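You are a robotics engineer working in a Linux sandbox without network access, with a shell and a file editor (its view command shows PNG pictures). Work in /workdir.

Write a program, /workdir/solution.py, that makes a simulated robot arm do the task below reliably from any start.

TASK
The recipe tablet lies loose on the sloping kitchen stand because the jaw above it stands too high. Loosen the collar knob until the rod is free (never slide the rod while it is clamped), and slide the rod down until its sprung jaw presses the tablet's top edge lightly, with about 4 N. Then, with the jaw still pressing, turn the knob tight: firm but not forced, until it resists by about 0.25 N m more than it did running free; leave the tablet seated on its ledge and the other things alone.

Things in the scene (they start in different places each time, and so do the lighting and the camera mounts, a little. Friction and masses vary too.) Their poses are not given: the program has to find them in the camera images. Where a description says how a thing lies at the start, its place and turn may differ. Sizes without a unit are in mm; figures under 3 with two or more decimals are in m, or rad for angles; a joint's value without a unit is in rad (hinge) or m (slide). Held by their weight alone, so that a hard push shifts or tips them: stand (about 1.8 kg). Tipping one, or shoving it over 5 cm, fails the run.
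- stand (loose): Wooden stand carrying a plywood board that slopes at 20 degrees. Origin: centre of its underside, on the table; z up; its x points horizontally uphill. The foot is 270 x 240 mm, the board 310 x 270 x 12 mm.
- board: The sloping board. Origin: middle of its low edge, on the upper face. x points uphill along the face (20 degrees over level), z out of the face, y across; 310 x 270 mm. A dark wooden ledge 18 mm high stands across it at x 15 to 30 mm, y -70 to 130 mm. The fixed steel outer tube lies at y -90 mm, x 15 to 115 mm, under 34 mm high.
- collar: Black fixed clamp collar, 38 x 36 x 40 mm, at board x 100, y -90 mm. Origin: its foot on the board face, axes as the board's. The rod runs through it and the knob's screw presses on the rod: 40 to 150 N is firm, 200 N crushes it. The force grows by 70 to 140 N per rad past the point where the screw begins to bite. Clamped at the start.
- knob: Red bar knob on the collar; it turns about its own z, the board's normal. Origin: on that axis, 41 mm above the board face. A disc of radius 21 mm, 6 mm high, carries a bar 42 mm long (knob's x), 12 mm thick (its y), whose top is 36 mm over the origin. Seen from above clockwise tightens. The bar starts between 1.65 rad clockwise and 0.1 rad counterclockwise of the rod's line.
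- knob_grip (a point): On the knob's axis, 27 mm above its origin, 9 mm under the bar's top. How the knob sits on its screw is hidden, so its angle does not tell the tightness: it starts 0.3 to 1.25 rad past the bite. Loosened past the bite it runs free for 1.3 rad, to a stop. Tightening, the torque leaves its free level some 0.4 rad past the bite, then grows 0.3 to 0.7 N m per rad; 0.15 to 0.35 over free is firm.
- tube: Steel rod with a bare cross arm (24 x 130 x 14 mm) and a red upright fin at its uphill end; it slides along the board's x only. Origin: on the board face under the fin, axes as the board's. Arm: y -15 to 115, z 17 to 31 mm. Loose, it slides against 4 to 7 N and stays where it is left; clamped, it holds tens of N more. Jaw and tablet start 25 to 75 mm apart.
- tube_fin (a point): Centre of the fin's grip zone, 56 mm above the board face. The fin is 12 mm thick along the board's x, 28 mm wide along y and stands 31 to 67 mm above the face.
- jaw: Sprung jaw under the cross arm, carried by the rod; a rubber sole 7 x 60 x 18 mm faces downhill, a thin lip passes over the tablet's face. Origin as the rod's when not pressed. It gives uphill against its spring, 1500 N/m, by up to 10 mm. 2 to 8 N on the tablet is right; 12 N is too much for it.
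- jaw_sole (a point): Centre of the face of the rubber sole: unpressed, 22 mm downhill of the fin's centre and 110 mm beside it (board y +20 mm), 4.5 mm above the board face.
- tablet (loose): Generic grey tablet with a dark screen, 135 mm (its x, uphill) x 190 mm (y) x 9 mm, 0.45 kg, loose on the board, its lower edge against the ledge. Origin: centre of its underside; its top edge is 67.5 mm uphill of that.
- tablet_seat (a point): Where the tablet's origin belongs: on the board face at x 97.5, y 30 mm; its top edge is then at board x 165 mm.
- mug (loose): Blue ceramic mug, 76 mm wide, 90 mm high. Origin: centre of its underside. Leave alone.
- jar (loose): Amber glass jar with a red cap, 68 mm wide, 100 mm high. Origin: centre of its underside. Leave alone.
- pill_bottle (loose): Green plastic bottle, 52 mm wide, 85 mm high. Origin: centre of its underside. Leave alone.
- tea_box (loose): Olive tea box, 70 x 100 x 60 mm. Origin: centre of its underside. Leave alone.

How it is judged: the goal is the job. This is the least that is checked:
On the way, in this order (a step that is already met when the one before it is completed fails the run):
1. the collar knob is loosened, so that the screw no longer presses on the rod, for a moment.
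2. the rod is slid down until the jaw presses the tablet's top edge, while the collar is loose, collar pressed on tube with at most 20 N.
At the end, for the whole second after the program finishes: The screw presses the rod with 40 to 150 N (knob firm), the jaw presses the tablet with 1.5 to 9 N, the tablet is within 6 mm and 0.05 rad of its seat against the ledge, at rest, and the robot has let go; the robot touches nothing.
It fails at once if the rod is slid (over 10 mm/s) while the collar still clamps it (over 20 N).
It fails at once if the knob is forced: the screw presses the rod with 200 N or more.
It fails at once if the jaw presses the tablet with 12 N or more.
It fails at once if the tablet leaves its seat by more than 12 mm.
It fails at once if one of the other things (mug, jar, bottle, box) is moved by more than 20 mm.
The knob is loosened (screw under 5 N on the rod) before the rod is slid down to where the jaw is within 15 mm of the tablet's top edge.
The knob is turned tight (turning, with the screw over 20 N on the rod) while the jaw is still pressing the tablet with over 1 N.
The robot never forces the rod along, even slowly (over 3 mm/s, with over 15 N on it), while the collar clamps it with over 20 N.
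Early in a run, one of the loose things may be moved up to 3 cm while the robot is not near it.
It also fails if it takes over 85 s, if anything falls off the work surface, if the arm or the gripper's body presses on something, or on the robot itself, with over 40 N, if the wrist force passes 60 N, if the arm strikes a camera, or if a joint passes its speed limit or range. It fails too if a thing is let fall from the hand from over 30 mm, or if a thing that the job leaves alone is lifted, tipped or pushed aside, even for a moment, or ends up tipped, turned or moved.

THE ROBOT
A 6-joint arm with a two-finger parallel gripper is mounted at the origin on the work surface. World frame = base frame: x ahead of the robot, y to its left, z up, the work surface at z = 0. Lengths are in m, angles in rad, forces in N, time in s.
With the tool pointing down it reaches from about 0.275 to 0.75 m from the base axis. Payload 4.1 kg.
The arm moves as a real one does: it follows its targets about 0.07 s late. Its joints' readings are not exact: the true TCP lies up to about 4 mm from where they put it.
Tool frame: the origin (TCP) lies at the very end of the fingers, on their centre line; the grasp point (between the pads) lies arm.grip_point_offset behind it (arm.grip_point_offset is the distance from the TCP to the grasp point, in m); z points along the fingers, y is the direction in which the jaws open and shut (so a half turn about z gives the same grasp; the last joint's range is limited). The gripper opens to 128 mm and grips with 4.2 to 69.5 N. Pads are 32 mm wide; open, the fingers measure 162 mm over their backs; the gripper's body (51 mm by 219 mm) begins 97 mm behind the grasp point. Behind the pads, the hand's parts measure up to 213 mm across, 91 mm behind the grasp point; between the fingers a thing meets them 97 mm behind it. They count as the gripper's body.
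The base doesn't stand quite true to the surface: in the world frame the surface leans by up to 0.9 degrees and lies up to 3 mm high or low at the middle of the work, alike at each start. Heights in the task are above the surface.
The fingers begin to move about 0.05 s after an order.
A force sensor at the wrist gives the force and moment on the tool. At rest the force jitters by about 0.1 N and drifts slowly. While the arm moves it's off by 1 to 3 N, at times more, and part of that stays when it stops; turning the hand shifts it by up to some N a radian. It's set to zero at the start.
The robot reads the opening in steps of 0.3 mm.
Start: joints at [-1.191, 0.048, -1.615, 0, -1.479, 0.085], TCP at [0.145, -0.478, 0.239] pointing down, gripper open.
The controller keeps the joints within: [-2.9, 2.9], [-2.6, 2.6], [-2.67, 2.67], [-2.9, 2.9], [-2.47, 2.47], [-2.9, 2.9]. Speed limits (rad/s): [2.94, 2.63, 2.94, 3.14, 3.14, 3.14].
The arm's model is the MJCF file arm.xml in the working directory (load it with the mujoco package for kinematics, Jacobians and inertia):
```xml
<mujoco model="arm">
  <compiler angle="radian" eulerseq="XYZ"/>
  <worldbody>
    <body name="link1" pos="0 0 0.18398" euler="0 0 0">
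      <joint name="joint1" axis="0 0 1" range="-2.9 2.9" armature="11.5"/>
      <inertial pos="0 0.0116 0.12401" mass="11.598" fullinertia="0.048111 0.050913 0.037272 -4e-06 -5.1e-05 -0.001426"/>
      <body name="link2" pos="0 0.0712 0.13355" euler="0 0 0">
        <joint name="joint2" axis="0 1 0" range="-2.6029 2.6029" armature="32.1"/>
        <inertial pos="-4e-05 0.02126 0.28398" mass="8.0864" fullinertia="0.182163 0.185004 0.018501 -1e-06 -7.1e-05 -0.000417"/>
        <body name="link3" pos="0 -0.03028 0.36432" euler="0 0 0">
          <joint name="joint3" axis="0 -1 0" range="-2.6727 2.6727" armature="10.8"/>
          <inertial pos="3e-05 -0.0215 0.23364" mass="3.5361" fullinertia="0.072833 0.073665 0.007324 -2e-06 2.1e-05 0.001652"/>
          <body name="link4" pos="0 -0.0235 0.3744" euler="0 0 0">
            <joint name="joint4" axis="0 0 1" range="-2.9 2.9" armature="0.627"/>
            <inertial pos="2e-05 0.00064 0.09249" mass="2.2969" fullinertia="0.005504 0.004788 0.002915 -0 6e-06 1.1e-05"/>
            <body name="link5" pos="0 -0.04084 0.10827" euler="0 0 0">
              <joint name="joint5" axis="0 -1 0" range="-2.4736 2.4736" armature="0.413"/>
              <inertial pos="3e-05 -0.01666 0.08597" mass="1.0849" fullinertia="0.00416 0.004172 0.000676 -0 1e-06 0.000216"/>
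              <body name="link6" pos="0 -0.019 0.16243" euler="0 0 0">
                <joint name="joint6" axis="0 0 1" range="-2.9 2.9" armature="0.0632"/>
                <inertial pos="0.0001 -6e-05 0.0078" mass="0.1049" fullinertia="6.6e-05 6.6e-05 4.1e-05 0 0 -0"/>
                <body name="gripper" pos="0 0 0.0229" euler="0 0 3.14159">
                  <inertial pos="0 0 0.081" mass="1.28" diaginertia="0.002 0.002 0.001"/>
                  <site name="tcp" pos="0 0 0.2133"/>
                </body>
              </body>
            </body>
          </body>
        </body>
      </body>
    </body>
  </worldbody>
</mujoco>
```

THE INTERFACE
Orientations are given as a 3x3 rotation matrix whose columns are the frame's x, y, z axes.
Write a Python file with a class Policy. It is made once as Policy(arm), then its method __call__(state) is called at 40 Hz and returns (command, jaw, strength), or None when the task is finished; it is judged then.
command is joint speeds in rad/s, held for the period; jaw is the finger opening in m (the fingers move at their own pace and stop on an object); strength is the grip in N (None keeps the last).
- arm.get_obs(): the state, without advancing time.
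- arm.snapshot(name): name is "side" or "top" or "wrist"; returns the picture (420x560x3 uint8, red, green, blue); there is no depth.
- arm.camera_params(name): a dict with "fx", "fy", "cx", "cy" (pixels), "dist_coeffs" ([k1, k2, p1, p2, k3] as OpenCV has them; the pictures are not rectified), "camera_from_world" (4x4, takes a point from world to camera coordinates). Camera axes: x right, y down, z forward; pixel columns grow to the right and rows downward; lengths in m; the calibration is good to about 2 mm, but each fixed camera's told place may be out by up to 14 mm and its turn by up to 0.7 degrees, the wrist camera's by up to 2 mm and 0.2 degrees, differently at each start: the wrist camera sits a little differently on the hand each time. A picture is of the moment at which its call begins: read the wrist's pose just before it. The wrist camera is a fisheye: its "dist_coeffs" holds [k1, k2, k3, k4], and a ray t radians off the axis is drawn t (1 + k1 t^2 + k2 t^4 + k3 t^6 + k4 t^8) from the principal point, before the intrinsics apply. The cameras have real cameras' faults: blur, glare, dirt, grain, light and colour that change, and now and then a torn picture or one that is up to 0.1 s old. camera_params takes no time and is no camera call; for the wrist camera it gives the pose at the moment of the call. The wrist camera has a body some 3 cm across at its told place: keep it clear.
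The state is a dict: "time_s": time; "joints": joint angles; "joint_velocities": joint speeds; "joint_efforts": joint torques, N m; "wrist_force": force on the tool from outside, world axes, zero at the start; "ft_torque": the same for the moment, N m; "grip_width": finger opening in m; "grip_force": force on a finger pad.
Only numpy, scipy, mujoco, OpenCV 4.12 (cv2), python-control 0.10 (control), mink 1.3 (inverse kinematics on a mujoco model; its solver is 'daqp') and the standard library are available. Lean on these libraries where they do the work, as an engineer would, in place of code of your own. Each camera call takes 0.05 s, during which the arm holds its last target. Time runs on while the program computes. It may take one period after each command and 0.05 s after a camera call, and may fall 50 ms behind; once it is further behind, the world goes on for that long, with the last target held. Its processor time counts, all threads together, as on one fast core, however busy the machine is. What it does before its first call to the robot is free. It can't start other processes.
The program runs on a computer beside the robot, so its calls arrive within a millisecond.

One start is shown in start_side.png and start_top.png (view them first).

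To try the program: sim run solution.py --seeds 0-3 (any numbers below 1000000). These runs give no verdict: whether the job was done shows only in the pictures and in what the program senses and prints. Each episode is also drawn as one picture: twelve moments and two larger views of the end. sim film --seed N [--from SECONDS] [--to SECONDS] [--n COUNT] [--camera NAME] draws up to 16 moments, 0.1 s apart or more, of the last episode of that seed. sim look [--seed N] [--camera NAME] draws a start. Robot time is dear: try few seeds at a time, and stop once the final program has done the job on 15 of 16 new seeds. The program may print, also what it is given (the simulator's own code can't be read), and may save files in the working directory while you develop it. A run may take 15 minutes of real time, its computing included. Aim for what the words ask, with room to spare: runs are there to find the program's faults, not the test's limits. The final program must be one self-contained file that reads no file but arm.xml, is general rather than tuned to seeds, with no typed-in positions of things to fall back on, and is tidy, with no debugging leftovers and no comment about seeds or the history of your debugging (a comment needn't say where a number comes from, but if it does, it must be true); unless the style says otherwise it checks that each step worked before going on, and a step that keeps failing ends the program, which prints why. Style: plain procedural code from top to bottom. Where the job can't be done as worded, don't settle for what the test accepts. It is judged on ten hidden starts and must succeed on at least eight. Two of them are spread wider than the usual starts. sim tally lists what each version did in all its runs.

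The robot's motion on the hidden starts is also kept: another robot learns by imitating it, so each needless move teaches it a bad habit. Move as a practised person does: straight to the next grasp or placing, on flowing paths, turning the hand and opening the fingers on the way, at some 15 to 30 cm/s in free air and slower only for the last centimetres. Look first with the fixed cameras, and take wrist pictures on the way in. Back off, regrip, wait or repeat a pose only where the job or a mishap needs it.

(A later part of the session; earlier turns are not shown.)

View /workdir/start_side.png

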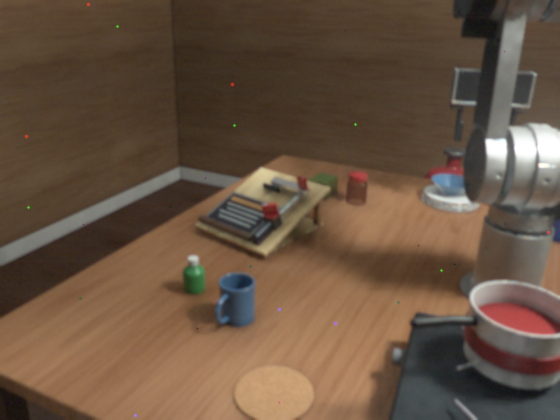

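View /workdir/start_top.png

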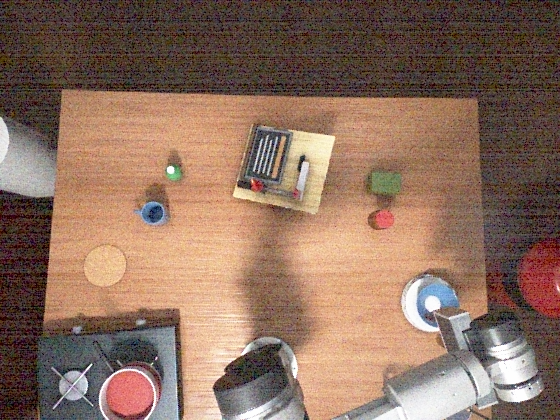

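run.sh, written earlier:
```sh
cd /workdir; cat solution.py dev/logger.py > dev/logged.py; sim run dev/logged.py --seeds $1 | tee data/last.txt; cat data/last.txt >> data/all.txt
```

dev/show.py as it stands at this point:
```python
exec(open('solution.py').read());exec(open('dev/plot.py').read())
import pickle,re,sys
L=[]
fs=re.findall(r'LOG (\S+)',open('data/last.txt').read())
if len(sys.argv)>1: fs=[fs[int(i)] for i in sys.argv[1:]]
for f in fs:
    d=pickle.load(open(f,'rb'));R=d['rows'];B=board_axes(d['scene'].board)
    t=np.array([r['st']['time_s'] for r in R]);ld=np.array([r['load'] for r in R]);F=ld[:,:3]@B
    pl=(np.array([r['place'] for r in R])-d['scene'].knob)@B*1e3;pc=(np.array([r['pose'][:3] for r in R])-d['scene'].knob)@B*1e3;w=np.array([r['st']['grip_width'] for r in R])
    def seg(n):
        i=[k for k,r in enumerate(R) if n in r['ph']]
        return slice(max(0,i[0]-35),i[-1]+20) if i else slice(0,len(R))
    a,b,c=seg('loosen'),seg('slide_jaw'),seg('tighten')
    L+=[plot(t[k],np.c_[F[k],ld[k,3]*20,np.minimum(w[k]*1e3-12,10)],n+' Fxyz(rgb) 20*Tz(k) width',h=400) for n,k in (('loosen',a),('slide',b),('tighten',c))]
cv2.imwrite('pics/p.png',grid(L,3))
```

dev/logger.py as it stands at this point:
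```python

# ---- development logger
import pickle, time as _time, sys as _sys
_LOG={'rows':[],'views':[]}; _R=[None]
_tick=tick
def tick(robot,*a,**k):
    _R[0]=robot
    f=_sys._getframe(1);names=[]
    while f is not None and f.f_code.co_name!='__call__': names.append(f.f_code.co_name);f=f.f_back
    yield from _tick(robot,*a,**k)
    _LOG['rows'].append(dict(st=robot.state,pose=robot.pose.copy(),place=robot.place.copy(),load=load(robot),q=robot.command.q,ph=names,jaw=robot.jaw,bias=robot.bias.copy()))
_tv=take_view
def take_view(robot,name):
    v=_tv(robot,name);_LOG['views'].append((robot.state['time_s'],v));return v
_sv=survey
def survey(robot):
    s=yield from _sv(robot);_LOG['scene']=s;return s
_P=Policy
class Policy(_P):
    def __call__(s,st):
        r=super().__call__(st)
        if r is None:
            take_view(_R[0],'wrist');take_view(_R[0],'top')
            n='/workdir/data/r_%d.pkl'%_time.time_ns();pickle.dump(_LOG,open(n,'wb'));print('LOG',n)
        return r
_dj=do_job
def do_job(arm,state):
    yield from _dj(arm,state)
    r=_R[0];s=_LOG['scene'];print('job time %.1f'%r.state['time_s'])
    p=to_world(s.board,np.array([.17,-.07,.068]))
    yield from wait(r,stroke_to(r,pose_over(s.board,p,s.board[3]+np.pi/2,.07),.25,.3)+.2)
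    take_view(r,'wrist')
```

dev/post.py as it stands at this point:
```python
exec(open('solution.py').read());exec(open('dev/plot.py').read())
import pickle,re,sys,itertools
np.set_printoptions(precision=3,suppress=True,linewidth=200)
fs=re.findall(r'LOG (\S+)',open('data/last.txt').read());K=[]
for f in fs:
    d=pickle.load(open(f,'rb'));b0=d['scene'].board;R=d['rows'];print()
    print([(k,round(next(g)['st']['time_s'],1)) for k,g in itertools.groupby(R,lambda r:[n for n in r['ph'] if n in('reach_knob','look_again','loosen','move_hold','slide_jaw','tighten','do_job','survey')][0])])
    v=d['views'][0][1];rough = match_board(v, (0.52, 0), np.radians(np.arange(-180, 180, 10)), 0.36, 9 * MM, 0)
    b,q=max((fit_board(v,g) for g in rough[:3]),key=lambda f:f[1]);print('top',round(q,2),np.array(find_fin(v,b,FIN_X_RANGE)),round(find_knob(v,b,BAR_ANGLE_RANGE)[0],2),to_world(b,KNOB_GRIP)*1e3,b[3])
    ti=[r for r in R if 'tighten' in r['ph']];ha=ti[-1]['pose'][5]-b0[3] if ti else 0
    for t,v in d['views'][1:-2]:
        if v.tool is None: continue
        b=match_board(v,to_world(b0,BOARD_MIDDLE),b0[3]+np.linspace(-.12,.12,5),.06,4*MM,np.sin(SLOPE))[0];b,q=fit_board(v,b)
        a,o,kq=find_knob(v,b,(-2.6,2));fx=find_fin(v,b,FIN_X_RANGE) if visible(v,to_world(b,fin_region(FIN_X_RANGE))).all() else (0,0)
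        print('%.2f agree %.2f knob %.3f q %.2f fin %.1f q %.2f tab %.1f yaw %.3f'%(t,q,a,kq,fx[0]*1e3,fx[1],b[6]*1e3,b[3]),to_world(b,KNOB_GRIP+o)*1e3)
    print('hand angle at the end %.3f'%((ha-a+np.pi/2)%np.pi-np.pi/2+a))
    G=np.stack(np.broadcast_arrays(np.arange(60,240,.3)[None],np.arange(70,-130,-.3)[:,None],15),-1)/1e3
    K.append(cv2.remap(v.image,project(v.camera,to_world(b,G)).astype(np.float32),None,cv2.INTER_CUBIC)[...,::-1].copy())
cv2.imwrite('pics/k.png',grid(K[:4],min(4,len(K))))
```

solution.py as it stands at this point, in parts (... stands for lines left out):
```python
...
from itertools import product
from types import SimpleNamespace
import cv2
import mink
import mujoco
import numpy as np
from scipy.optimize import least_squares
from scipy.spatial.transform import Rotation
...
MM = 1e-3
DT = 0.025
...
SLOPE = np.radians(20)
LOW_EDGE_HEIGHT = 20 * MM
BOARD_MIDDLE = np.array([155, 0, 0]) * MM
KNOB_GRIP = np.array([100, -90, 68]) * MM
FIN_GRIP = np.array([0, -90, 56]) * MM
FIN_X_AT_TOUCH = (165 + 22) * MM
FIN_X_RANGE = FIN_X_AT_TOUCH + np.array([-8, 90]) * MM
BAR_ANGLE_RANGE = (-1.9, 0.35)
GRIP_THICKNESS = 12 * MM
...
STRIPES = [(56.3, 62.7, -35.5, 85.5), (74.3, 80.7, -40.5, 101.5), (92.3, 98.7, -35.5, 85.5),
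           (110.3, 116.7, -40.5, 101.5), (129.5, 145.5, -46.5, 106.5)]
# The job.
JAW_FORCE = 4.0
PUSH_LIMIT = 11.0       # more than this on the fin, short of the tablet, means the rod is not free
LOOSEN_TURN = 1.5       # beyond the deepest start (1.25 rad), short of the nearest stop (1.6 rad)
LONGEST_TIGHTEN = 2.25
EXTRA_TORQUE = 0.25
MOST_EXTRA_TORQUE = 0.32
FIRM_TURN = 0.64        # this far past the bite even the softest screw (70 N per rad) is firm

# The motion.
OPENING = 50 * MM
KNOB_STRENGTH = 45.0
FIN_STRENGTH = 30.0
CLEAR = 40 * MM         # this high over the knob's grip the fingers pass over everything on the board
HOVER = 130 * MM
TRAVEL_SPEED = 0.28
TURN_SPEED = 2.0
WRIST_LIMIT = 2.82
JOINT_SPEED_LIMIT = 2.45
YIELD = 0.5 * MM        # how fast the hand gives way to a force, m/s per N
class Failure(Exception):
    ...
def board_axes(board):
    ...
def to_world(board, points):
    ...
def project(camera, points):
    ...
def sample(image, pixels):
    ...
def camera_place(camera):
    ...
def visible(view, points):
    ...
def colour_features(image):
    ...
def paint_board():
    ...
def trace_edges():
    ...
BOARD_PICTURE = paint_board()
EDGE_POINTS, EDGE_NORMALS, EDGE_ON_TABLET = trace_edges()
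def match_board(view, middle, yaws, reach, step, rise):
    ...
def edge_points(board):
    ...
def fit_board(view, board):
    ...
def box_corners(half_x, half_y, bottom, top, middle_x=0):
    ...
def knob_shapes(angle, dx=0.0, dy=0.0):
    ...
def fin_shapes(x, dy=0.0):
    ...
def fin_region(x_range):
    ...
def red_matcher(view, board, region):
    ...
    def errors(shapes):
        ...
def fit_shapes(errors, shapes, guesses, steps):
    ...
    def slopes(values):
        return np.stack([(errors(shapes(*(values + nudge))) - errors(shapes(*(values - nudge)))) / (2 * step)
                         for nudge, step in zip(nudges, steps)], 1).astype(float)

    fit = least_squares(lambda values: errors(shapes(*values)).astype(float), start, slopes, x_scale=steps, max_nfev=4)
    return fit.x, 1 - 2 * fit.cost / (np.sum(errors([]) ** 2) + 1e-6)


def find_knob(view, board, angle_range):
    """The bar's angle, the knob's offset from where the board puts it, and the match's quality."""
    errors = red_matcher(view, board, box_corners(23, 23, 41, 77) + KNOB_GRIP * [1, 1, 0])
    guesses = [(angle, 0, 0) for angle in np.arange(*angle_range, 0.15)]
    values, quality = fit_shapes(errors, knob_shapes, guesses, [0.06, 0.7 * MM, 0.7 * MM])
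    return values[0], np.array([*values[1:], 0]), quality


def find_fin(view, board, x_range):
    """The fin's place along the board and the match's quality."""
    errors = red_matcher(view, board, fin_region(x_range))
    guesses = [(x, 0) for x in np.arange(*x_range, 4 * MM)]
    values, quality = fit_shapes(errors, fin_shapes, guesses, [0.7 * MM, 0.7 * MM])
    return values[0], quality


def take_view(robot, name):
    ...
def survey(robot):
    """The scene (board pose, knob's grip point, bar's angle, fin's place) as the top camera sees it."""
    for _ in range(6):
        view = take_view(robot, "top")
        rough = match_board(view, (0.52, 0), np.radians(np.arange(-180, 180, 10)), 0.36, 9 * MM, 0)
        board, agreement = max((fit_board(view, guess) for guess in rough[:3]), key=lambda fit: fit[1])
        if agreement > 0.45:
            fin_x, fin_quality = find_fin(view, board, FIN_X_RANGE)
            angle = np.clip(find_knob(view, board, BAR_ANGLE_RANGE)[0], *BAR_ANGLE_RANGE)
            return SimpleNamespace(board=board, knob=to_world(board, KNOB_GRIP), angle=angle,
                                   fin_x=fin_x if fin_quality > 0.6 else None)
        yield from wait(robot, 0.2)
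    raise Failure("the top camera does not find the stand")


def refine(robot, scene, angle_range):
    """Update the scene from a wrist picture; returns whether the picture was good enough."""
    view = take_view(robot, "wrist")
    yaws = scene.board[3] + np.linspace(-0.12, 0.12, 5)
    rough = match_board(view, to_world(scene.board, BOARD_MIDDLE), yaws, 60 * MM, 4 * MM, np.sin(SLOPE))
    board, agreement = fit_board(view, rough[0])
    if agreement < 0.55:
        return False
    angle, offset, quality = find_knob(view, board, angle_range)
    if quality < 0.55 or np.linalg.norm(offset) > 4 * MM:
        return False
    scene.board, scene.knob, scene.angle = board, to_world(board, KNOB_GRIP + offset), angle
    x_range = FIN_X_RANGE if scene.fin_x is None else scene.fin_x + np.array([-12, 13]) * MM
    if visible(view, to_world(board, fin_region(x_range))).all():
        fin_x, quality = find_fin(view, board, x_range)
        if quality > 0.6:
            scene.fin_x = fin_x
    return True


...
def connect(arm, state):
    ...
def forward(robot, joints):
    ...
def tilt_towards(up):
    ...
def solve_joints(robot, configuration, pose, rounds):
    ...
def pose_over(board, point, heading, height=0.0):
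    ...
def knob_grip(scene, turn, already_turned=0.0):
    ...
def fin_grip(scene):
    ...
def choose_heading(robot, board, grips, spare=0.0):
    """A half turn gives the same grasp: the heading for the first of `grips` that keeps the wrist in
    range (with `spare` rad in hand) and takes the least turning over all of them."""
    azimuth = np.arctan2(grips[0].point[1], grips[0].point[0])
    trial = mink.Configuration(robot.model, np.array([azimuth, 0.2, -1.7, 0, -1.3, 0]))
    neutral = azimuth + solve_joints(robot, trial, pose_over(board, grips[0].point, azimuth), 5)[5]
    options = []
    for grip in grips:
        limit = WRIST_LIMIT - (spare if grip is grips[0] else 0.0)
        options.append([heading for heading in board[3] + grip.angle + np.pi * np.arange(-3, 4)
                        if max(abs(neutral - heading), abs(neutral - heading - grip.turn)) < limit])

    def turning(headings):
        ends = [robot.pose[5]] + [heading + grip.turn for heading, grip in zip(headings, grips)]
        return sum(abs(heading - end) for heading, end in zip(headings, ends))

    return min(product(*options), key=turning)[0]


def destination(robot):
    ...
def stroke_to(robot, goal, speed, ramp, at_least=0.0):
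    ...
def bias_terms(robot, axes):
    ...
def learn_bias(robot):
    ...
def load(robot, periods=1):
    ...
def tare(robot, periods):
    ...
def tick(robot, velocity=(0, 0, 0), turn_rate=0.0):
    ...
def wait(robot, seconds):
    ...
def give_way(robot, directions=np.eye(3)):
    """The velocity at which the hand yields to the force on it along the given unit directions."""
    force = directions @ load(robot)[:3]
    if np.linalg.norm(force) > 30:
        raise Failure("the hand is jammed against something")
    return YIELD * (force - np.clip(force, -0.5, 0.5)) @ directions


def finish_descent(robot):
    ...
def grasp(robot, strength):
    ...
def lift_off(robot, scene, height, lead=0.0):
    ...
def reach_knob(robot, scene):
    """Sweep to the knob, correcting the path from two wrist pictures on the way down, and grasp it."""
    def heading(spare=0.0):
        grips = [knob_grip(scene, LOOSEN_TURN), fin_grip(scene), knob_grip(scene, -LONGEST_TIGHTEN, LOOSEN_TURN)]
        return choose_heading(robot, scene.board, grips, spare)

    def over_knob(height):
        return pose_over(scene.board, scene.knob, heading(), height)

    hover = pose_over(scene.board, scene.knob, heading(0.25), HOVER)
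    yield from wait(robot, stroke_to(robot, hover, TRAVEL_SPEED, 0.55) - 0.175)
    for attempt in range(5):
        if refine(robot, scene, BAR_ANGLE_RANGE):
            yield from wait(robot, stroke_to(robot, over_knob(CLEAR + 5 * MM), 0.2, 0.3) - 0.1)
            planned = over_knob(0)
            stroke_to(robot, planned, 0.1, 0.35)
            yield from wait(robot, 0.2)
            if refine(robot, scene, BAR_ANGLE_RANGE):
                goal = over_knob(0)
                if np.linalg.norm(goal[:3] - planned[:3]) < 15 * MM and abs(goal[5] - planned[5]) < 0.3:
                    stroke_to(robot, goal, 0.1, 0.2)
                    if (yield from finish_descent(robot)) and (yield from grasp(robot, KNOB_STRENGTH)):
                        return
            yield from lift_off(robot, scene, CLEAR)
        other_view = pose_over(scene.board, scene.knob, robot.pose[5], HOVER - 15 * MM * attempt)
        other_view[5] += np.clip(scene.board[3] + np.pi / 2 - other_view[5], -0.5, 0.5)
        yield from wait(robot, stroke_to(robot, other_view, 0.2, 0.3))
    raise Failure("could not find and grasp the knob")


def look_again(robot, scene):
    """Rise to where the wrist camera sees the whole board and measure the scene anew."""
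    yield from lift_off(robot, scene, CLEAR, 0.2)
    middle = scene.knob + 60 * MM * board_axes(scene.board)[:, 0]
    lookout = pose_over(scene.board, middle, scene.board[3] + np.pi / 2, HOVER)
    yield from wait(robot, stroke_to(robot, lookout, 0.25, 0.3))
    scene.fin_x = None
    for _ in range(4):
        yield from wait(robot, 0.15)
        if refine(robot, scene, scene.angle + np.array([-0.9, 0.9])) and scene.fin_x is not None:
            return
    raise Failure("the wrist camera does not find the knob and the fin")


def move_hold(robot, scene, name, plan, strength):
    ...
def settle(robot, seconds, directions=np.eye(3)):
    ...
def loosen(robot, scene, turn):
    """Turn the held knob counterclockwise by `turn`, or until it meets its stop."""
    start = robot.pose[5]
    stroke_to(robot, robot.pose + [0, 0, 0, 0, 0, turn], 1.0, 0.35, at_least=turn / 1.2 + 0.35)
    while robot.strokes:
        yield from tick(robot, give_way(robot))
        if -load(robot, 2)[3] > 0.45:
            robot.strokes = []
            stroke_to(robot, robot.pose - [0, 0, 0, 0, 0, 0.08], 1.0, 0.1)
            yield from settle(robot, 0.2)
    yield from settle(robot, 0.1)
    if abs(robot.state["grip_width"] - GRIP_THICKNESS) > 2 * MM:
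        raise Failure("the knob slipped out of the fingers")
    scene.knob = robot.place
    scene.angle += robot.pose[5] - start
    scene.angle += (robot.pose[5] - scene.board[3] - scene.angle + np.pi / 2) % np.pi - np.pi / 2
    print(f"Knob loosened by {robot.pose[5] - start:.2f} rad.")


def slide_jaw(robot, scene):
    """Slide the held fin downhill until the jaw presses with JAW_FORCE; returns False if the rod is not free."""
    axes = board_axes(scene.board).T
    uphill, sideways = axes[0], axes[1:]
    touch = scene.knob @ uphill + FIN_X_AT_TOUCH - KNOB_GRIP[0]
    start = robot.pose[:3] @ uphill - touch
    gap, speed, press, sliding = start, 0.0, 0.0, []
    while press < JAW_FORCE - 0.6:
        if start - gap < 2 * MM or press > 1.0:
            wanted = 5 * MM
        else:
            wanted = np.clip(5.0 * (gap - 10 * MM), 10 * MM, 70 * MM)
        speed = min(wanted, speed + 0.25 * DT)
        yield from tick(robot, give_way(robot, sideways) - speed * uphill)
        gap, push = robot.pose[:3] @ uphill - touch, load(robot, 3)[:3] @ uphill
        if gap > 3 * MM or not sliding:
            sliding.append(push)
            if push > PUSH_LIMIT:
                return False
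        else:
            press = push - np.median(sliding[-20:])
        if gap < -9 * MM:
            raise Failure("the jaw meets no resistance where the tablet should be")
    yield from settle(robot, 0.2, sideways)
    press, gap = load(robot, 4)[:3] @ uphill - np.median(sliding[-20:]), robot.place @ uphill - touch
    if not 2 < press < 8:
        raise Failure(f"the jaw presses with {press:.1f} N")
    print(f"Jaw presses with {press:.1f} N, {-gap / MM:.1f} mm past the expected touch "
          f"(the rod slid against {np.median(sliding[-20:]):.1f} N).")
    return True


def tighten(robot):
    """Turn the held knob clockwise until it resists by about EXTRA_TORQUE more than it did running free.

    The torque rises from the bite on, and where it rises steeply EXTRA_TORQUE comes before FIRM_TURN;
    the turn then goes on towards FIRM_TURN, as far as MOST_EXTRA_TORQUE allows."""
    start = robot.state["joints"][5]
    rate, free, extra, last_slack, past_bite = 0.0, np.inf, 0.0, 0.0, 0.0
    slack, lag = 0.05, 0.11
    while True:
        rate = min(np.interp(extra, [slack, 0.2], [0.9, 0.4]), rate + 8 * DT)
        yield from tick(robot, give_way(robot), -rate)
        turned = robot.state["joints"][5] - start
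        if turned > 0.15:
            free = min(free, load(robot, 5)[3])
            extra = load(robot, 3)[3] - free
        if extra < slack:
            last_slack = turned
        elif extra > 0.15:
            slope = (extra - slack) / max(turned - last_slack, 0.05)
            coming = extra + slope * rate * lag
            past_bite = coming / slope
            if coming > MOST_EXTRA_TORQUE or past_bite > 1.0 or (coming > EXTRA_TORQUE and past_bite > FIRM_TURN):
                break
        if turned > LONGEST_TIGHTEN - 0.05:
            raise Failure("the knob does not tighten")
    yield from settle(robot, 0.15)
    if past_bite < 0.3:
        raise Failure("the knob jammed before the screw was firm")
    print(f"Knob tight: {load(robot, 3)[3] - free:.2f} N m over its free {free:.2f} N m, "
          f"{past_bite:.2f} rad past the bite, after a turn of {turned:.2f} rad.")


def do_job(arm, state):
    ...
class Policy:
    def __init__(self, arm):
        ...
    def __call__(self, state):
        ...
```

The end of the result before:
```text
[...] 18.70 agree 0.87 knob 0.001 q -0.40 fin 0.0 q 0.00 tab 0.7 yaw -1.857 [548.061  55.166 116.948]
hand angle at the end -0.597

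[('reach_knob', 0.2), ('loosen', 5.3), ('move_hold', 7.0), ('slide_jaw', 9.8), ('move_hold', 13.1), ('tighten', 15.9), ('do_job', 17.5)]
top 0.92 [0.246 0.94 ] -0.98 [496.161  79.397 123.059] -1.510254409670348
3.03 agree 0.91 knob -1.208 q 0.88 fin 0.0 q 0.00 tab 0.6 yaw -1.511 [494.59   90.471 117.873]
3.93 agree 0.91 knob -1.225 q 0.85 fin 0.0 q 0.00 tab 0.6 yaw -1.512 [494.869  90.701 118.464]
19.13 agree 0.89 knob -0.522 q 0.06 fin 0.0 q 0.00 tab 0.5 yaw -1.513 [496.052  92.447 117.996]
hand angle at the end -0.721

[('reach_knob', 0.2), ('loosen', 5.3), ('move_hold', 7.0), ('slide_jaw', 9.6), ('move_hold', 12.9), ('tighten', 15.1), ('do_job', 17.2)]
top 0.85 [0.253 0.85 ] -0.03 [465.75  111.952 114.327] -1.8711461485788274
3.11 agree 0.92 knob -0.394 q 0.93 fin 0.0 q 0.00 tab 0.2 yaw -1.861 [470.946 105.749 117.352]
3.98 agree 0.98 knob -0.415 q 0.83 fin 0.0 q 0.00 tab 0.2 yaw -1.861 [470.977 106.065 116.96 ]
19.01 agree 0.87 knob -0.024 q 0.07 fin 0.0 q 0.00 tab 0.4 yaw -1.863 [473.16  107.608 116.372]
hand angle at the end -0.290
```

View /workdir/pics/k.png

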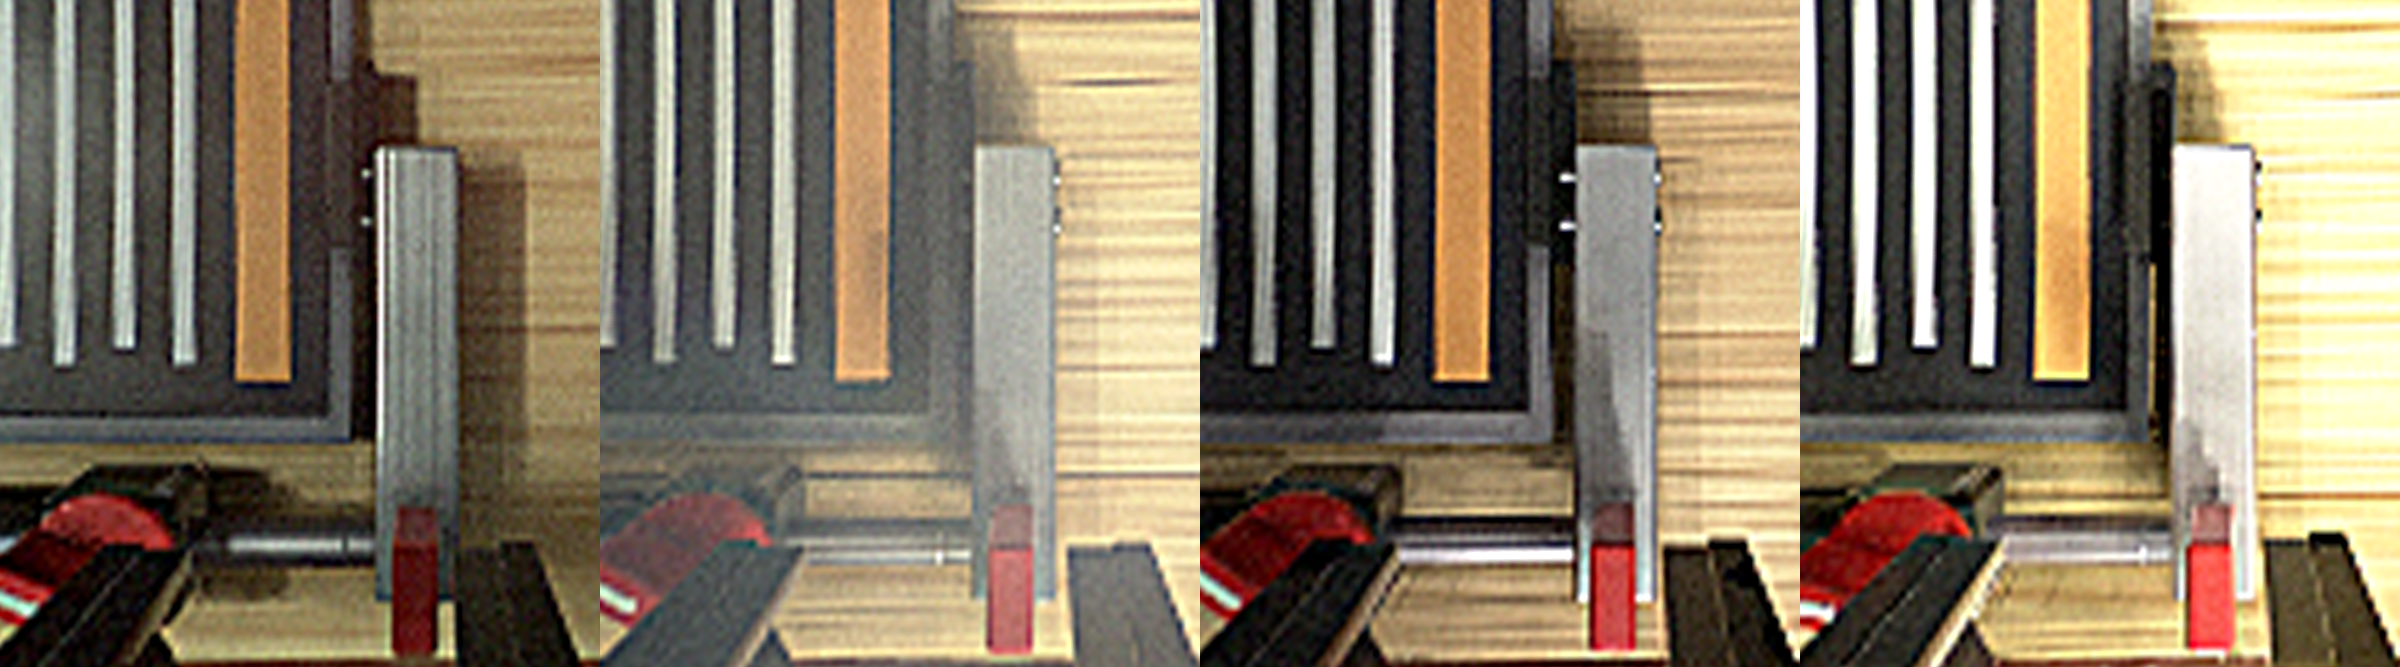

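```bash
cd /workdir; python3 - <<'E'
s=open('solution.py').read()
def r(a,b):
    global s
    assert a in s,a
    s=s.replace(a,b)
def rep(a,b,new):
    global s
    i=s.index(a);j=s.index(b,i);s=s[:i]+new+s[j:]
rep('''    errors = red_matcher(view, board, fin_region(x_range))''','''    return values[0], quality''','''    errors = red_matcher(view, board, fin_region(x_range))
    rough = min(np.arange(*x_range, 3 * MM), key=lambda x: np.sum(errors(fin_shapes(x)) ** 2))
    errors = red_matcher(view, board, fin_region([rough - 3 * MM, rough + 3 * MM]))
    values, quality = fit_shapes(errors, fin_shapes, [(rough, 0)], [0.7 * MM, 0.7 * MM])
''')
r("def refine(robot, scene, angle_range):","def refine(robot, scene):")
r("find_knob(view, board, angle_range)\n    if quality","find_knob(view, board, (-np.pi, np.pi))\n    if quality")
r("refine(robot, scene, BAR_ANGLE_RANGE)","refine(robot, scene)")
r("refine(robot, scene, scene.angle + np.array([-0.9, 0.9]))","refine(robot, scene)")
r("fin_quality > 0.6","fin_quality > 0.5");r("if quality > 0.6:","if quality > 0.5:")
r("middle = scene.knob + 60 * MM * board_axes(scene.board)[:, 0]","middle = scene.knob + board_axes(scene.board) @ [60 * MM, -35 * MM, 0]")
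r('''    return YIELD * (force - np.clip(force, -0.5, 0.5)) @ directions''','''    velocity = YIELD * (force - np.clip(force, -0.5, 0.5)) @ directions
    return velocity - 0.5 * (velocity @ robot.up) * robot.up  # the contact is stiffest along the fingers''')
r('''    scene.angle += robot.pose[5] - start
    scene.angle += (robot.pose[5] - scene.board[3] - scene.angle + np.pi / 2) % np.pi - np.pi / 2
''','')
r("    scene.knob = robot.place\n","    scene.knob, scene.angle = robot.place, robot.pose[5] - scene.board[3]\n")
r("np.pi * np.arange(-3, 4)","np.pi * np.arange(-4, 5)")
rep("    start = robot.pose[:3] @ uphill - touch","def tighten",'''    start = robot.pose[:3] @ uphill - touch
    gap, speed, press, drag, history = start, 0.0, 0.0, None, []
    while press < JAW_FORCE - 0.45:
        careful = start - gap < 2 * MM or press > 1.0
        wanted = 5 * MM if careful else np.clip(5.0 * (gap - 10 * MM), 10 * MM, 70 * MM)
        speed = min(wanted, speed + 0.25 * DT)
        yield from tick(robot, give_way(robot, sideways) - speed * uphill)
        gap, push = robot.pose[:3] @ uphill - touch, load(robot, 3)[:3] @ uphill
        history.append((gap, push))
        # The rod's own drag is the push a few mm back, further back than the jaw's spring will give.
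        earlier = [force for place, force in history if 4 * MM < place - gap < 9 * MM]
        if gap < 9 * MM and earlier:
            drag = np.median(earlier)
            press = push - drag
        elif push > PUSH_LIMIT:
            scene.fin_x = FIN_X_AT_TOUCH + gap
            return False
        if gap < -9 * MM:
            raise Failure("the jaw meets no resistance where the tablet should be")
    yield from settle(robot, 0.2, sideways)
    press = load(robot, 4)[:3] @ uphill - drag
    if not 2 < press < 8:
        raise Failure(f"the jaw presses with {press:.1f} N")
    print(f"Jaw presses with {press:.1f} N, {(touch - robot.place @ uphill) / MM:.1f} mm past the expected touch "
          f"(the rod slid against {drag:.1f} N).")
    return True


''')
r("FIRM_TURN = 0.64 ","FIRM_TURN = 0.62 ")
open('solution.py','w').write(s)
E
sed -i 's/np.array(\[.17,-.07,.068\])/np.array([.14,-.135,.068])/' dev/logger.py; sed -i 's/fin_region(FIN_X_RANGE)/fin_region([.18,.19])/; s/find_fin(v,b,FIN_X_RANGE) if/find_fin(v,b,(.17,.2)) if t>10 and/' dev/post.py
cat > dev/speed.py <<'E'
exec(open('solution.py').read());exec(open('dev/plot.py').read())
import pickle,re
L=[]
for f in re.findall(r'LOG (\S+)',open('data/last.txt').read())[:4]:
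    R=pickle.load(open(f,'rb'))['rows'];t=np.array([r['st']['time_s'] for r in R]);p=np.array([r['place'] for r in R])
    L.append(plot(t[1:],np.c_[np.linalg.norm(np.diff(p,axis=0),axis=1)/np.diff(t)*100,[abs(r['st']['joint_velocities'][5])*10 for r in R[1:]],[r['st']['grip_width']*100 for r in R[1:]]],'cm/s, 10*|qd6|, width cm',w=1700,h=280))
cv2.imwrite('pics/p3.png',grid(L,1))
E
bash dev/run.sh 5-8; python3 dev/post.py; python3 dev/speed.py; python3 dev/show.py
```

View /workdir/pics/p3.png

View /workdir/pics/p.png

```text
seed 5: ran (20.52 s, 0.1 s of it while the program computed)
  peaks (forces smoothed over 0.04 s; joint_speed as a share of its limit): {'wrist_N': 8.86, 'joint_speed': 0.62}
  printed:
    Knob loosened by 1.50 rad.
    Jaw presses with 4.2 N, 2.8 mm past the expected touch (the rod slid against 4.8 N).
    Knob tight: 0.31 N m over its free 0.03 N m, 0.61 rad past the bite, after a turn of 1.79 rad.
    job time 18.0
    LOG /workdir/data/r_1799214321325614818.pkl
seed 6: ran (20.52 s, 0.1 s of it while the program computed)
  peaks (forces smoothed over 0.04 s; joint_speed as a share of its limit): {'wrist_N': 9.39, 'joint_speed': 0.71}
  printed:
    Knob loosened by 1.50 rad.
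    Jaw presses with 4.2 N, 2.8 mm past the expected touch (the rod slid against 5.0 N).
    Knob tight: 0.31 N m over its free 0.04 N m, 0.59 rad past the bite, after a turn of 0.96 rad.
    job time 18.2
    LOG /workdir/data/r_1799214321456465383.pkl
seed 7: ran (20.41 s, 0.11 s of it while the program computed)
  peaks (forces smoothed over 0.04 s; joint_speed as a share of its limit): {'wrist_N': 9.05, 'joint_speed': 0.69}
  printed:
    Knob loosened by 1.50 rad.
    Jaw presses with 4.2 N, 3.5 mm past the expected touch (the rod slid against 5.1 N).
    Knob tight: 0.30 N m over its free 0.04 N m, 0.62 rad past the bite, after a turn of 1.30 rad.
    job time 18.1
    LOG /workdir/data/r_1799214320860338995.pkl
seed 8: ran (19.97 s, 0.12 s of it while the program computed)
  peaks (forces smoothed over 0.04 s; joint_speed as a share of its limit): {'wrist_N': 9.98, 'joint_speed': 0.73}
  printed:
    Knob loosened by 1.50 rad.
    Jaw presses with 4.1 N, 4.0 mm past the expected touch (the rod slid against 4.5 N).
    Knob tight: 0.31 N m over its free 0.04 N m, 0.63 rad past the bite, after a turn of 1.31 rad.
    job time 17.6
    LOG /workdir/data/r_1799214321298578968.pkl
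seed 5 drawn, picture: /workdir/pics/film_23_5.png
seed 6 drawn, picture: /workdir/pics/film_23_6.png
seed 7 drawn, picture: /workdir/pics/film_23_7.png
seed 8 drawn, picture: /workdir/pics/film_23_8.png
4 run

[('reach_knob', 0.2), ('loosen', 5.6), ('move_hold', 7.3), ('slide_jaw', 9.7), ('move_hold', 12.6), ('tighten', 14.8), ('do_job', 17.3)]
top 0.88 [0.213 0.946] -0.21 [534.494 177.901 121.624] -1.7309745031884824
3.40 agree 0.92 knob -0.185 q 0.92 fin 0.0 q 0.00 tab 0.3 yaw -1.720 [533.727 178.012 116.461]
4.30 agree 0.98 knob -0.185 q 0.90 fin 0.0 q 0.00 tab 0.3 yaw -1.722 [533.698 178.308 116.783]
19.07 agree 0.92 knob -0.382 q 0.93 fin 185.7 q 0.78 tab 0.5 yaw -1.722 [534.774 177.103 116.202]
hand angle at the end -0.500

[('reach_knob', 0.2), ('loosen', 5.6), ('move_hold', 7.3), ('slide_jaw', 10.0), ('move_hold', 13.3), ('tighten', 15.9), ('do_job', 17.6)]
top 0.84 [0.243 0.926] -0.16 [436.856 148.976 120.067] -1.6525741347956109
3.15 agree 0.90 knob -1.465 q 0.74 fin 0.0 q 0.00 tab 0.9 yaw -1.656 [437.583 152.62  119.029]
4.28 agree 0.90 knob -1.481 q 0.77 fin 0.0 q 0.00 tab 1.6 yaw -1.657 [437.753 154.072 119.45 ]
19.07 agree 0.90 knob -0.856 q 0.85 fin 185.0 q 0.72 tab 0.1 yaw -1.659 [438.112 154.002 119.389]
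hand angle at the end -0.971

[('reach_knob', 0.2), ('loosen', 5.4), ('move_hold', 7.1), ('slide_jaw', 9.6), ('move_hold', 13.0), ('tighten', 15.4), ('do_job', 17.4)]
top 0.88 [0.249 0.975] -0.79 [525.534  87.388 122.668] -1.7579526319222336
3.13 agree 0.93 knob -0.955 q 0.96 fin 0.0 q 0.00 tab 0.6 yaw -1.760 [522.196  89.773 118.295]
4.03 agree 0.96 knob -0.968 q 0.89 fin 0.0 q 0.00 tab 0.7 yaw -1.761 [522.429  90.41  118.291]
18.96 agree 0.93 knob -0.692 q 0.97 fin 185.3 q 0.76 tab 0.9 yaw -1.760 [523.448  90.814 117.631]
hand angle at the end -0.795

[('reach_knob', 0.2), ('loosen', 5.4), ('move_hold', 7.1), ('slide_jaw', 9.6), ('move_hold', 12.5), ('tighten', 14.9), ('do_job', 17.0)]
top 0.87 [0.215 0.977] -0.91 [493.053 143.523 121.97 ] -1.3722842199330256
3.22 agree 0.90 knob -0.961 q 0.85 fin 0.0 q 0.00 tab 0.6 yaw -1.368 [490.568 150.849 117.546]
4.12 agree 0.90 knob -1.001 q 0.84 fin 0.0 q 0.00 tab 0.7 yaw -1.370 [490.102 150.891 117.573]
18.52 agree 0.90 knob -0.730 q 0.96 fin 185.3 q 0.86 tab 0.7 yaw -1.369 [491.188 152.12  116.952]
hand angle at the end -0.835
```

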